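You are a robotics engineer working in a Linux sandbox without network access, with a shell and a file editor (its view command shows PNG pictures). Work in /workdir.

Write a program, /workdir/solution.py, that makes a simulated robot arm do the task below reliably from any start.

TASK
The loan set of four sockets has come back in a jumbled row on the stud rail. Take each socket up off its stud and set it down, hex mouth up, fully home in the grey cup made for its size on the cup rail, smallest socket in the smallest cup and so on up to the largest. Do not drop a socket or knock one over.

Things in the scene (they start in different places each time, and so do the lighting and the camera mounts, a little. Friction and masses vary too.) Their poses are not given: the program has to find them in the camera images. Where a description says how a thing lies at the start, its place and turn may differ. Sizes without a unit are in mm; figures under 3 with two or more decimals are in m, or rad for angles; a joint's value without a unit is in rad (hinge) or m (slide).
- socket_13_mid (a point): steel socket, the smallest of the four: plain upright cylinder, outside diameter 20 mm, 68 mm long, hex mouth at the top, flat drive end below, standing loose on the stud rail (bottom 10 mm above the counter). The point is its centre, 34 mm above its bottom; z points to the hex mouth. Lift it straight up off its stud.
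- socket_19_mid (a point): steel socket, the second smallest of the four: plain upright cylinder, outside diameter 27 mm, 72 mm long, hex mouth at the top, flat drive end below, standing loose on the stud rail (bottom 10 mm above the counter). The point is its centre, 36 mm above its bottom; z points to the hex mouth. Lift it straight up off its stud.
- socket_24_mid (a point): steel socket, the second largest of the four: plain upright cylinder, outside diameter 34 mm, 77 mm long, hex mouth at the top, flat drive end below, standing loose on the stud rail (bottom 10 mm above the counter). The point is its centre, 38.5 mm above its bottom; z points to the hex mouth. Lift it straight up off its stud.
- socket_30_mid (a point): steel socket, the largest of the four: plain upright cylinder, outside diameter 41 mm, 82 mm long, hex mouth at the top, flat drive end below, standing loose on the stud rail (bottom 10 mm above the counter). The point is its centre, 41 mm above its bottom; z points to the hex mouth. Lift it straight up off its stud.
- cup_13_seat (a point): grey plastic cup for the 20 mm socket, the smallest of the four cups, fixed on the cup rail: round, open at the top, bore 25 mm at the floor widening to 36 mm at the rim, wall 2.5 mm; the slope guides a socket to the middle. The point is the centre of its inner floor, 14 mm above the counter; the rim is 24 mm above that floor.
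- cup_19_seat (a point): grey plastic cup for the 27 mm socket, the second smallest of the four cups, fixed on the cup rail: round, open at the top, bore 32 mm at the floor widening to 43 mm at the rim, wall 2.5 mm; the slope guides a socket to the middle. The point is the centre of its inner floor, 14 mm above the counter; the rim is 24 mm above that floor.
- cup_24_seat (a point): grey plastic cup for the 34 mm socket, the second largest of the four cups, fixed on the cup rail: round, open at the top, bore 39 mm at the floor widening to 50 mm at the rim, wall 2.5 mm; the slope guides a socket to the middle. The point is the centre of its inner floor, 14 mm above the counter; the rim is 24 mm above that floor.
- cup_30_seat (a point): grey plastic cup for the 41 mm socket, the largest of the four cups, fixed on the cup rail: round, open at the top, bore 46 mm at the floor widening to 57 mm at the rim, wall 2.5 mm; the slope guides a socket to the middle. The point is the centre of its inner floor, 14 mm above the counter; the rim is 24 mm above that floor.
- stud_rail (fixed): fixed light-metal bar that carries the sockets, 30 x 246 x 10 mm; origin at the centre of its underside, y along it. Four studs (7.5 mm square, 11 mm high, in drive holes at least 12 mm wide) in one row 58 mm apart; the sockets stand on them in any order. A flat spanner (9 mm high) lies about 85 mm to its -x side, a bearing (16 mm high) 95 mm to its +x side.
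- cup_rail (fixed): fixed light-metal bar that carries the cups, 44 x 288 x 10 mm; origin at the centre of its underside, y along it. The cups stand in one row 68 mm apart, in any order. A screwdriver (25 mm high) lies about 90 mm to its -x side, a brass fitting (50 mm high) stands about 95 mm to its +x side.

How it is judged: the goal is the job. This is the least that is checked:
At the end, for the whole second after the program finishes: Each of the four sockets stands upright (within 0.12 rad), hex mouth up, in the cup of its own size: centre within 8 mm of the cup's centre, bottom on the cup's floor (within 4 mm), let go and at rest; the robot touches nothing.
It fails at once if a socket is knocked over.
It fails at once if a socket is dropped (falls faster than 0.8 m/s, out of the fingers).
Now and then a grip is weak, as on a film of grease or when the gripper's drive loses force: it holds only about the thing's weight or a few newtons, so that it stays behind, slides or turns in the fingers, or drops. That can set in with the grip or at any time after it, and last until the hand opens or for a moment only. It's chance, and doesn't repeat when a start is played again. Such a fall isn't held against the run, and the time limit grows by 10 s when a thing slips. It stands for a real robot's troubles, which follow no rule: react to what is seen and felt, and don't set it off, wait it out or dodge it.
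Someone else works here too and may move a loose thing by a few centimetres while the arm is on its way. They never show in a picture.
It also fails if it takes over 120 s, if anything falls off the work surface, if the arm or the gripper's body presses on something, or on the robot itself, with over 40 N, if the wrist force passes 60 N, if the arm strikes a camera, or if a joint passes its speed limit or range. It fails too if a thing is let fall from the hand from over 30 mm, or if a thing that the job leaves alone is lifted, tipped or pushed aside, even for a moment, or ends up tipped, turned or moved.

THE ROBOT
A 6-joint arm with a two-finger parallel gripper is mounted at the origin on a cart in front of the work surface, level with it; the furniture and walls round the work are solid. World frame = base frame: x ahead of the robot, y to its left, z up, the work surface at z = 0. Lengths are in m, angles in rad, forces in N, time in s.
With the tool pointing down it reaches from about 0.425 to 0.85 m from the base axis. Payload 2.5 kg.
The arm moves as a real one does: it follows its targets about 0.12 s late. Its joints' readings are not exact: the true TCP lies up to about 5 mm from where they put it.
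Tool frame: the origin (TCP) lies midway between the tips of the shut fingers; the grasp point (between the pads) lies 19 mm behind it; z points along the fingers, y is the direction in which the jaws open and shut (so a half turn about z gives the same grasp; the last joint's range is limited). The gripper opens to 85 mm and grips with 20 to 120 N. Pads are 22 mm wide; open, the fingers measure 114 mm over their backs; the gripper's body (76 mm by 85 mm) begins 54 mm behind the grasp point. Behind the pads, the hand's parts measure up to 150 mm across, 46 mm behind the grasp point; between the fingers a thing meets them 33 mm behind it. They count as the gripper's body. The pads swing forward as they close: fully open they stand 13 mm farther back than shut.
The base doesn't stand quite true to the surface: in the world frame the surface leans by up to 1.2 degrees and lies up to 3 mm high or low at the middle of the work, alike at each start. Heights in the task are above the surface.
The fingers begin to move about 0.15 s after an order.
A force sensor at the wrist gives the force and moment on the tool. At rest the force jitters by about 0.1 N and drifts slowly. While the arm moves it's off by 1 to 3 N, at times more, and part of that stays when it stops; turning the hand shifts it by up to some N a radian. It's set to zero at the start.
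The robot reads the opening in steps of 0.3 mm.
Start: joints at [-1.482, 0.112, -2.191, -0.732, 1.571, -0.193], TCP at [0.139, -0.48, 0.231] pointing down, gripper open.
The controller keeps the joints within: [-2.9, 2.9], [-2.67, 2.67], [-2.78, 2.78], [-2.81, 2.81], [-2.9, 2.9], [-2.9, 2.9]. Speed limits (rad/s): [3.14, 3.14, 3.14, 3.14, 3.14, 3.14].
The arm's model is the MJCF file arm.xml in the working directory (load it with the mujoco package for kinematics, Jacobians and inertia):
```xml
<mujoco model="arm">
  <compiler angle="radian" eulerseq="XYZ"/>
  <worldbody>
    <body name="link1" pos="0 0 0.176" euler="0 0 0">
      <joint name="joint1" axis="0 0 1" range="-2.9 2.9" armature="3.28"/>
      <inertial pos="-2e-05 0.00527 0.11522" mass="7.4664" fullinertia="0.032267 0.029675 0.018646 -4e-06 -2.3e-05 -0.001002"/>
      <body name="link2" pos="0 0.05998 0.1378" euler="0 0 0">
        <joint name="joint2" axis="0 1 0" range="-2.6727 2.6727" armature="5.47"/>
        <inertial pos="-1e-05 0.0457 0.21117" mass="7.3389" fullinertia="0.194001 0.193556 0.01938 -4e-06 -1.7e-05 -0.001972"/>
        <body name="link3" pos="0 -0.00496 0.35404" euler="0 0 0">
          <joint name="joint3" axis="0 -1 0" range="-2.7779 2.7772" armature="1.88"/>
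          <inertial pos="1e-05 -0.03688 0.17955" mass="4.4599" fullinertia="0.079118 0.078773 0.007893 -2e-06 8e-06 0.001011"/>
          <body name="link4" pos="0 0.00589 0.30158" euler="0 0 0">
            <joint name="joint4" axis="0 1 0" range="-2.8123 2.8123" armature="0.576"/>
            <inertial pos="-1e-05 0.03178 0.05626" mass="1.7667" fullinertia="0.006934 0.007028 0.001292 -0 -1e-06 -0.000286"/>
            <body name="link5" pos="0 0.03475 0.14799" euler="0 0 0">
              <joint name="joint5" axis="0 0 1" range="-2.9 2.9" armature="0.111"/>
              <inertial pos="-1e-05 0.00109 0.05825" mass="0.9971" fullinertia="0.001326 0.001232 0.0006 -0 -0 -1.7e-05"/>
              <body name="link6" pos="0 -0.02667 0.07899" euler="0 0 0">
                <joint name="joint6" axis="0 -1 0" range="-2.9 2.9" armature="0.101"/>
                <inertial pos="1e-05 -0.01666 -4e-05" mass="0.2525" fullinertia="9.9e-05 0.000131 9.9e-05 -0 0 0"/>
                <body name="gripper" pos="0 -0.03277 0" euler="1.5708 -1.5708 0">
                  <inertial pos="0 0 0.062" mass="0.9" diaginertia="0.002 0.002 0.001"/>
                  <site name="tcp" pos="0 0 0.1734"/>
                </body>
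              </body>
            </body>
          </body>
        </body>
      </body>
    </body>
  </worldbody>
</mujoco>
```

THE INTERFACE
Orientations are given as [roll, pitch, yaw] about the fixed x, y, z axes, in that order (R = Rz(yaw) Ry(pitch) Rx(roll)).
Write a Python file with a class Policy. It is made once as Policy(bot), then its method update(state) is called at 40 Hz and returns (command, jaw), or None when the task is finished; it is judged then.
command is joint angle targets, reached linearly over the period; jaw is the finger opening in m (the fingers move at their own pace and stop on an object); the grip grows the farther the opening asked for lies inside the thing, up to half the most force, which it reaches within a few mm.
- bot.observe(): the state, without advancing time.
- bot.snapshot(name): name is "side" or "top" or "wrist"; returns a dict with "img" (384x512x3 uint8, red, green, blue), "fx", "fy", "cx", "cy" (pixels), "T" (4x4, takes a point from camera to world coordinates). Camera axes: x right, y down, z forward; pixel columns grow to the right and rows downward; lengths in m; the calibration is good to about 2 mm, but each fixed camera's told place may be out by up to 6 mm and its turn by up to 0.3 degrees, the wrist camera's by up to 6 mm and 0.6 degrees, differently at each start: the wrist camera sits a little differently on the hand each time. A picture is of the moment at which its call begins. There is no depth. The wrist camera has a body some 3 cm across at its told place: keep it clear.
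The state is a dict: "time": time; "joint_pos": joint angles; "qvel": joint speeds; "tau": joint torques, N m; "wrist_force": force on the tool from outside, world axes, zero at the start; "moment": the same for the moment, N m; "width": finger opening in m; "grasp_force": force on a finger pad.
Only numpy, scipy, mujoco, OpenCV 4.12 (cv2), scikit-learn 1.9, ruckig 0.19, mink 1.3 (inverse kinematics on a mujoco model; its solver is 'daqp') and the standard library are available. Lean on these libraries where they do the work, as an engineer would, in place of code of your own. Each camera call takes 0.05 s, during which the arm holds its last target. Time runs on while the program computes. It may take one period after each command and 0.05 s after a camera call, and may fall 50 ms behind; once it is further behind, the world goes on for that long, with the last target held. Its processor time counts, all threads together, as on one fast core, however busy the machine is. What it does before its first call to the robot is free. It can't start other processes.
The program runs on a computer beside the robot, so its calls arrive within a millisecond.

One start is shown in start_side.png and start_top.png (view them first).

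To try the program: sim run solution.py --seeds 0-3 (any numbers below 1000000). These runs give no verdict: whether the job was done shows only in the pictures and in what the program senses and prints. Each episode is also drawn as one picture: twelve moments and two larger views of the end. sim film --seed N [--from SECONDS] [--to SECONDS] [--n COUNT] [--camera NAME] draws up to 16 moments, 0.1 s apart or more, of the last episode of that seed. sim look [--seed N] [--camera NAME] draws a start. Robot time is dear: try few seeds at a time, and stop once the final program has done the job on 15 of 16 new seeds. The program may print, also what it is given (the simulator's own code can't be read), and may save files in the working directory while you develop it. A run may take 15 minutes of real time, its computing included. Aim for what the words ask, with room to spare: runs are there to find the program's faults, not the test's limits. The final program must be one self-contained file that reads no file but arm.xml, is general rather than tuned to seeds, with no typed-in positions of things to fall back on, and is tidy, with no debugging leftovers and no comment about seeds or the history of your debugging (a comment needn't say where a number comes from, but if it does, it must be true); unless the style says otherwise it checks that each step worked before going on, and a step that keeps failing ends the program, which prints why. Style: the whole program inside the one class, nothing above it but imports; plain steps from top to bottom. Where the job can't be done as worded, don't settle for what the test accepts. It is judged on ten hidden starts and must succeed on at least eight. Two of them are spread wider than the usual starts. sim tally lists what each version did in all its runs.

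View /workdir/start_side.png

View /workdir/start_top.png

```bash
cd /workdir; ls -la; sim --help; sim run --help; sim look --help; sim film --help; nproc
```

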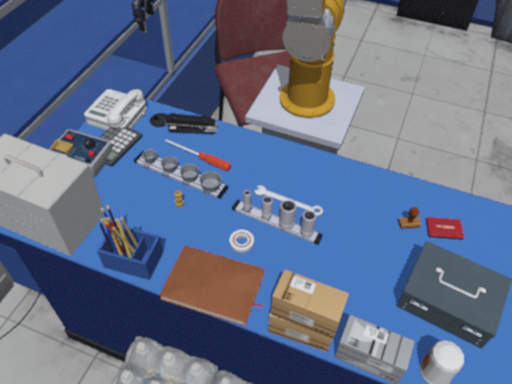

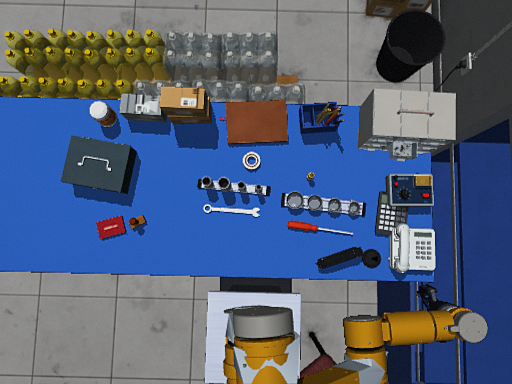

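```text
total 624
drwxr-xr-x  3 agent agent   4096 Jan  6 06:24 .
drwxr-xr-x 23 root  root    4096 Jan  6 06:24 ..
-rw-r--r--  1 agent agent   2103 Jan  1  1970 arm.xml
drwxr-xr-x  2 agent agent   4096 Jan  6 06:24 pics
-rw-r--r--  1 agent agent 300309 Jan  1  1970 start_side.png
-rw-r--r--  1 agent agent 317179 Jan  1  1970 start_top.png
usage: sim [-h] {run,look,film,tally} ...

positional arguments:
  {run,look,film,tally}

options:
  -h, --help            show this help message and exit
usage: sim run [-h] [--seeds SEEDS] [--film] program

positional arguments:
  program

options:
  -h, --help     show this help message and exit
  --seeds SEEDS
  --film
usage: sim look [-h] [--seed SEED] [--camera CAMERA]

options:
  -h, --help       show this help message and exit
  --seed SEED
  --camera CAMERA
usage: sim film [-h] [--seed SEED] [--from START] [--to STOP] [--n N]
                [--camera CAMERA]

options:
  -h, --help       show this help message and exit
  --seed SEED
  --from START
  --to STOP
  --n N
  --camera CAMERA
4
```

```bash
cd /workdir; for s in 1 2 3 4 5 6; do sim look --seed $s --camera top; done; sim look --seed 1 --camera wrist;  sim look --seed 1 --camera side; ls pics; sim tally
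```

```text
picture: /workdir/pics/look_1.png
picture: /workdir/pics/look_2.png
picture: /workdir/pics/look_3.png
picture: /workdir/pics/look_4.png
picture: /workdir/pics/look_5.png
picture: /workdir/pics/look_6.png
picture: /workdir/pics/look_7.png
picture: /workdir/pics/look_8.png
look_1.png
look_2.png
look_3.png
look_4.png
look_5.png
look_6.png
look_7.png
look_8.png
no runs yet
```

```bash
cd /workdir; python -c "
import cv2,numpy as np
I=[cv2.imread(f'pics/look_{i}.png') for i in range(1,9)]
print([i.shape for i in I])
cv2.imwrite('m.png',np.vstack([np.hstack(I[0:3]),np.hstack(I[3:6]),np.hstack(I[6:8]+[I[0]*0])]))
"
```

View /workdir/m.png

```text
[(384, 512, 3), (384, 512, 3), (384, 512, 3), (384, 512, 3), (384, 512, 3), (384, 512, 3), (384, 512, 3), (384, 512, 3)]
```

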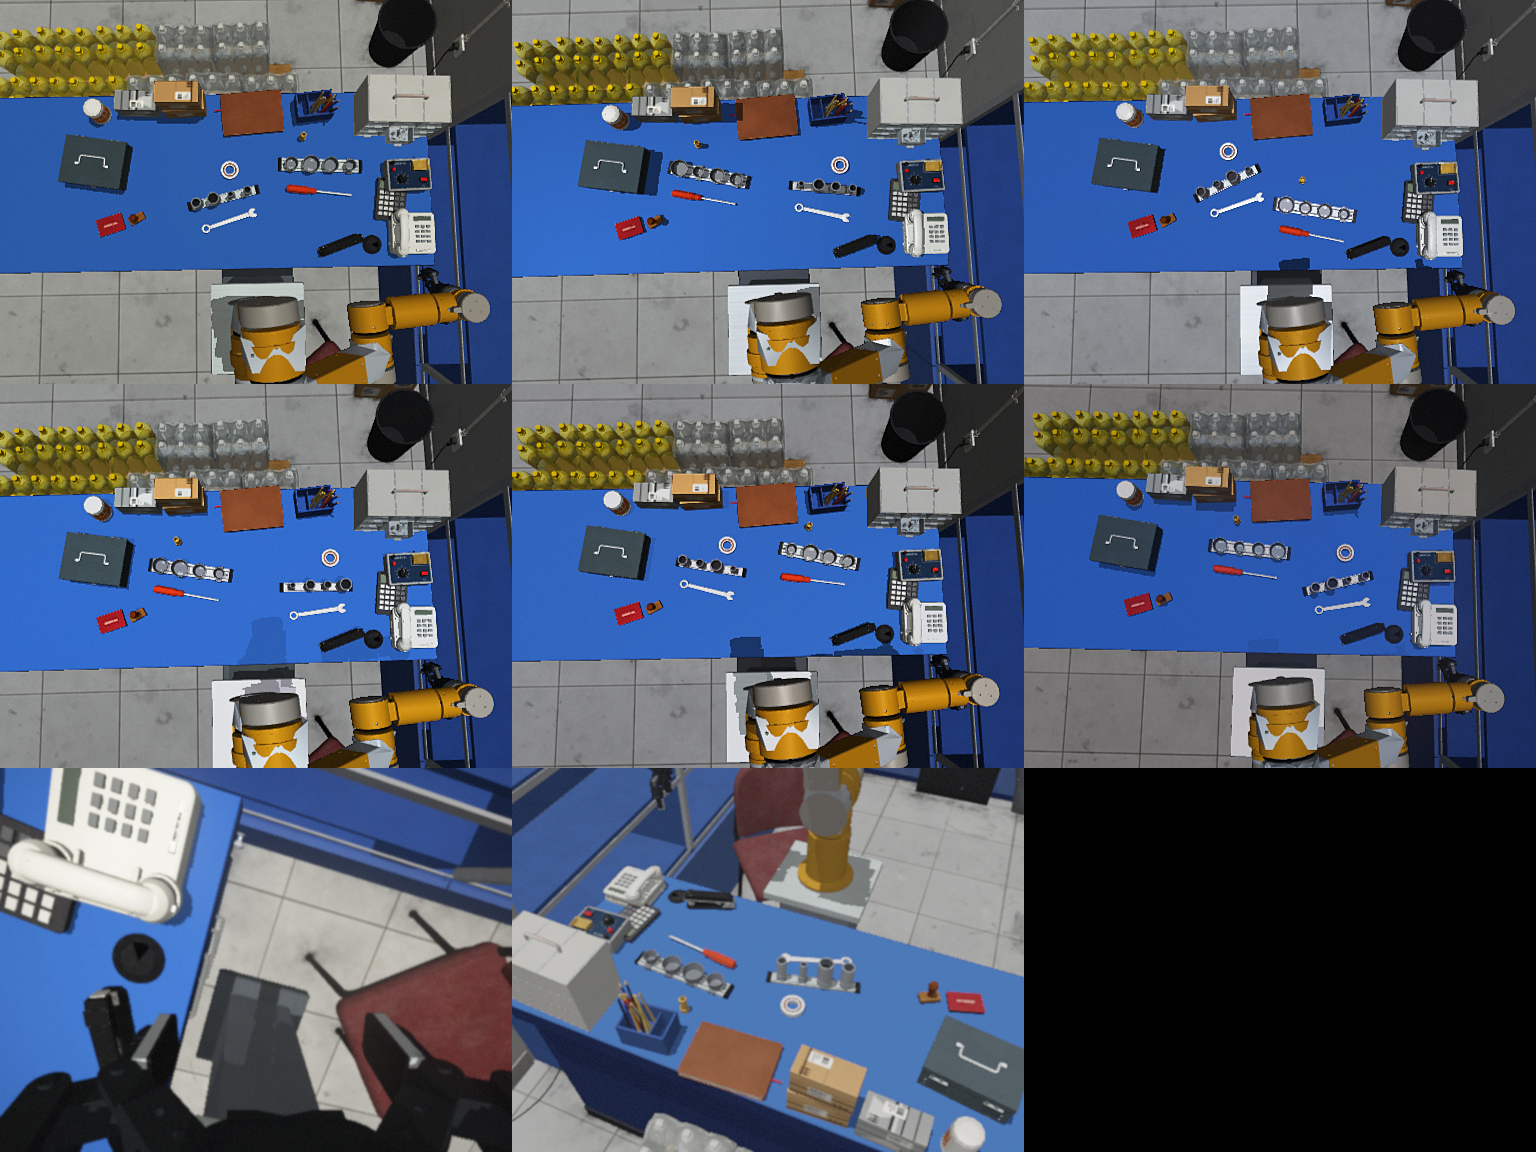

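```bash
cd /workdir; mkdir -p d; cat > p0.py <<'E'
import numpy as np, pickle, mujoco, time
class Policy:
    def __init__(s,bot):
        s.bot=bot
        st=bot.observe(); print(st)
        m=mujoco.MjModel.from_xml_path('arm.xml'); d=mujoco.MjData(m); d.qpos[:]=st['joint_pos']; mujoco.mj_kinematics(m,d)
        T=np.eye(4);T[:3,:3]=d.site_xmat[0].reshape(3,3);T[:3,3]=d.site_xpos[0]
        np.set_printoptions(precision=4,suppress=True)
        print(T)
        o={}
        for n in ['top','side','wrist']:
            c=bot.snapshot(n); o[n]=c; print(n,{k:v for k,v in c.items() if k!='img'})
        print(np.linalg.inv(T)@c['T'])
        pickle.dump(o,open('d/start_%d.pkl'%(time.time()*1000),'wb'))
    def update(s,st): return None
E
sim run p0.py --seeds 1-4; ls d
```

```text
seed 1: ran (1.45 s)
  peaks (forces smoothed over 0.04 s; joint_speed as a share of its limit): {'wrist_N': 0.03, 'joint_speed': 0.0}
  printed:
    {'time': 0.0, 'joint_pos': array([-1.48138425,  0.11154148, -2.19107483, -0.72715646,  1.57085695,
           -0.19248216]), 'qvel': array([-0.00030191,  0.00056679, -0.00204876,  0.00021677,  0.00357543,
            0.0022364 ]), 'tau': array([-3.70558790e-01, -3.02501912e+01,  2.23861786e+01, -5.87641727e+00,
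            1.04450249e-02,  2.83448538e-02]), 'wrist_force': array([0., 0., 0.]), 'moment': array([0.00495019, 0.00329993, 0.00186528]), 'grasp_force': 0.0, 'width': 0.08532400000000001}
    [[ 0.2782 -0.9605 -0.0004  0.139 ]
     [-0.9605 -0.2782  0.0047 -0.4792]
     [-0.0046 -0.001  -1.      0.2302]
     [ 0.      0.      0.      1.    ]]
    top {'fx': 410.4826373134689, 'fy': 410.4826373134689, 'cx': 260.32982809974425, 'cy': 194.2352123146072, 'T': array([[-0.0193, -0.9938,  0.1091,  0.2948],
           [-0.9998,  0.0187, -0.0064, -0.0015],
           [ 0.0043, -0.1092, -0.994 ,  1.4257],
           [ 0.    ,  0.    ,  0.    ,  1.    ]])}
    side {'fx': 502.0116678234691, 'fy': 502.0116678234691, 'cx': 251.10042472628325, 'cy': 191.1906956582325, 'T': array([[-0.3844,  0.7088, -0.5915,  1.2584],
           [ 0.923 ,  0.2854, -0.2579,  0.3202],
           [-0.014 , -0.6451, -0.7639,  1.0866],
           [ 0.    ,  0.    ,  0.    ,  1.    ]])}
    wrist {'fx': 311.57957127535366, 'fy': 311.57957127535366, 'cx': 251.37373812274043, 'cy': 188.12209661353774, 'T': array([[-0.9602, -0.2683, -0.0778,  0.1718],
           [-0.2793,  0.9211,  0.2713, -0.5434],
           [-0.0011,  0.2822, -0.9594,  0.3732],
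           [ 0.    ,  0.    ,  0.    ,  1.    ]])}
    [[ 0.0012 -0.9606 -0.2778  0.0702]
     [ 1.      0.0012  0.0002 -0.0137]
     [ 0.0001 -0.2778  0.9606 -0.1433]
     [ 0.      0.      0.      1.    ]]
seed 2: ran (1.45 s)
  peaks (forces smoothed over 0.04 s; joint_speed as a share of its limit): {'wrist_N': 0.03, 'joint_speed': 0.0}
  printed:
    {'time': 0.0, 'joint_pos': array([-1.48133676,  0.11154269, -2.19105214, -0.72712464,  1.57081857,
           -0.19245386]), 'qvel': array([-0.00068679, -0.00136016,  0.0025494 ,  0.00145877,  0.00207996,
           -0.00272593]), 'tau': array([-3.77052542e-01, -3.02770320e+01,  2.23699180e+01, -5.88154632e+00,
           -2.04401440e-02, -2.19449504e-02]), 'wrist_force': array([0., 0., 0.]), 'moment': array([-7.59909786e-05,  7.19153944e-04,  5.42309280e-04]), 'grasp_force': 0.0, 'width': 0.08532400000000001}
    [[ 0.2782 -0.9605 -0.0004  0.139 ]
     [-0.9605 -0.2782  0.0047 -0.4792]
     [-0.0046 -0.0009 -1.      0.2302]
     [ 0.      0.      0.      1.    ]]
    top {'fx': 410.4826373134689, 'fy': 410.4826373134689, 'cx': 260.32982809974425, 'cy': 194.2352123146072, 'T': array([[-0.0292, -0.9912,  0.1293,  0.2806],
           [-0.9996,  0.0298,  0.0025, -0.009 ],
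           [-0.0063, -0.1291, -0.9916,  1.4543],
           [ 0.    ,  0.    ,  0.    ,  1.    ]])}
    side {'fx': 502.0116678234691, 'fy': 502.0116678234691, 'cx': 251.10042472628325, 'cy': 191.1906956582325, 'T': array([[-0.3518,  0.7239, -0.5934,  1.2636],
           [ 0.9359,  0.2604, -0.2372,  0.3152],
           [-0.0172, -0.6388, -0.7691,  1.0818],
           [ 0.    ,  0.    ,  0.    ,  1.    ]])}
    wrist {'fx': 311.57957127535366, 'fy': 311.57957127535366, 'cx': 251.37373812274043, 'cy': 188.12209661353774, 'T': array([[-0.9602, -0.2683, -0.0778,  0.1718],
           [-0.2793,  0.9211,  0.2713, -0.5434],
           [-0.0011,  0.2822, -0.9594,  0.3732],
           [ 0.    ,  0.    ,  0.    ,  1.    ]])}
    [[ 0.0012 -0.9606 -0.2778  0.0702]
     [ 1.      0.0012  0.0002 -0.0137]
     [ 0.0002 -0.2778  0.9606 -0.1433]
     [ 0.      0.      0.      1.    ]]
seed 3: ran (1.45 s)
  peaks (forces smoothed over 0.04 s; joint_speed as a share of its limit): {'wrist_N': 0.03, 'joint_speed': 0.0}
  printed:
    {'time': 0.0, 'joint_pos': array([-1.48137098,  0.11153634, -2.19108738, -0.72712864,  1.57090443,
           -0.19250075]), 'qvel': array([-0.00119506,  0.00156478,  0.00092452,  0.00207313, -0.00039983,
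           -0.00200116]), 'tau': array([-4.02537976e-01, -3.03221272e+01,  2.23630581e+01, -5.84738469e+00,
           -6.07122985e-03, -4.37762780e-03]), 'wrist_force': array([0., 0., 0.]), 'moment': array([-0.00389701,  0.00061038,  0.00297079]), 'grasp_force': 0.0, 'width': 0.08532400000000001}
    [[ 0.2782 -0.9605 -0.0003  0.139 ]
     [-0.9605 -0.2782  0.0047 -0.4791]
     [-0.0046 -0.001  -1.      0.2302]
     [ 0.      0.      0.      1.    ]]
    top {'fx': 410.4826373134689, 'fy': 410.4826373134689, 'cx': 260.32982809974425, 'cy': 194.2352123146072, 'T': array([[-0.0124, -0.9931,  0.1162,  0.2959],
           [-0.9999,  0.0127,  0.002 , -0.0094],
           [-0.0035, -0.1162, -0.9932,  1.4495],
           [ 0.    ,  0.    ,  0.    ,  1.    ]])}
    side {'fx': 502.0116678234691, 'fy': 502.0116678234691, 'cx': 251.10042472628325, 'cy': 191.1906956582325, 'T': array([[-0.3824,  0.717 , -0.5828,  1.2406],
           [ 0.924 ,  0.3006, -0.2364,  0.3127],
           [ 0.0057, -0.6289, -0.7775,  1.0781],
           [ 0.    ,  0.    ,  0.    ,  1.    ]])}
    wrist {'fx': 311.57957127535366, 'fy': 311.57957127535366, 'cx': 251.37373812274043, 'cy': 188.12209661353774, 'T': array([[-0.9602, -0.2683, -0.0778,  0.1718],
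           [-0.2793,  0.9211,  0.2713, -0.5434],
           [-0.0011,  0.2822, -0.9594,  0.3732],
           [ 0.    ,  0.    ,  0.    ,  1.    ]])}
    [[ 0.0012 -0.9606 -0.2778  0.0702]
     [ 1.      0.0011  0.0002 -0.0137]
     [ 0.0001 -0.2778  0.9606 -0.1433]
     [ 0.      0.      0.      1.    ]]
seed 4: ran (1.45 s)
  peaks (forces smoothed over 0.04 s; joint_speed as a share of its limit): {'wrist_N': 0.03, 'joint_speed': 0.0}
  printed:
    {'time': 0.0, 'joint_pos': array([-1.48137593,  0.11154297, -2.1910621 , -0.72710036,  1.57086431,
           -0.19250315]), 'qvel': array([-4.83022951e-05,  7.53566932e-04, -2.91101690e-04, -1.03241757e-03,
           -1.21461727e-03,  2.77600473e-04]), 'tau': array([-3.82362869e-01, -3.03006577e+01,  2.23629217e+01, -5.86947110e+00,
           -4.76717442e-02, -1.66737497e-02]), 'wrist_force': array([0., 0., 0.]), 'moment': array([ 0.0006913 , -0.00129296,  0.00605041]), 'grasp_force': 0.0, 'width': 0.08532400000000001}
    [[ 0.2782 -0.9605 -0.0003  0.139 ]
     [-0.9605 -0.2782  0.0047 -0.4792]
     [-0.0046 -0.001  -1.      0.2302]
     [ 0.      0.      0.      1.    ]]
    top {'fx': 410.4826373134689, 'fy': 410.4826373134689, 'cx': 260.32982809974425, 'cy': 194.2352123146072, 'T': array([[-0.0329, -0.9904,  0.1341,  0.2971],
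           [-0.9995,  0.032 , -0.0087, -0.0033],
           [ 0.0043, -0.1343, -0.9909,  1.4223],
           [ 0.    ,  0.    ,  0.    ,  1.    ]])}
    side {'fx': 502.0116678234691, 'fy': 502.0116678234691, 'cx': 251.10042472628325, 'cy': 191.1906956582325, 'T': array([[-0.4268,  0.6899, -0.5847,  1.2474],
           [ 0.9043,  0.3343, -0.2656,  0.3215],
           [ 0.0122, -0.6421, -0.7665,  1.087 ],
           [ 0.    ,  0.    ,  0.    ,  1.    ]])}
    wrist {'fx': 311.57957127535366, 'fy': 311.57957127535366, 'cx': 251.37373812274043, 'cy': 188.12209661353774, 'T': array([[-0.9602, -0.2683, -0.0778,  0.1718],
           [-0.2793,  0.9211,  0.2713, -0.5434],
           [-0.0011,  0.2822, -0.9594,  0.3732],
           [ 0.    ,  0.    ,  0.    ,  1.    ]])}
    [[ 0.0012 -0.9606 -0.2778  0.0702]
     [ 1.      0.0011  0.0002 -0.0137]
     [ 0.0001 -0.2778  0.9606 -0.1433]
     [ 0.      0.      0.      1.    ]]
4 run
start_1799216725312.pkl
start_1799216725393.pkl
start_1799216725700.pkl
start_1799216726120.pkl
```

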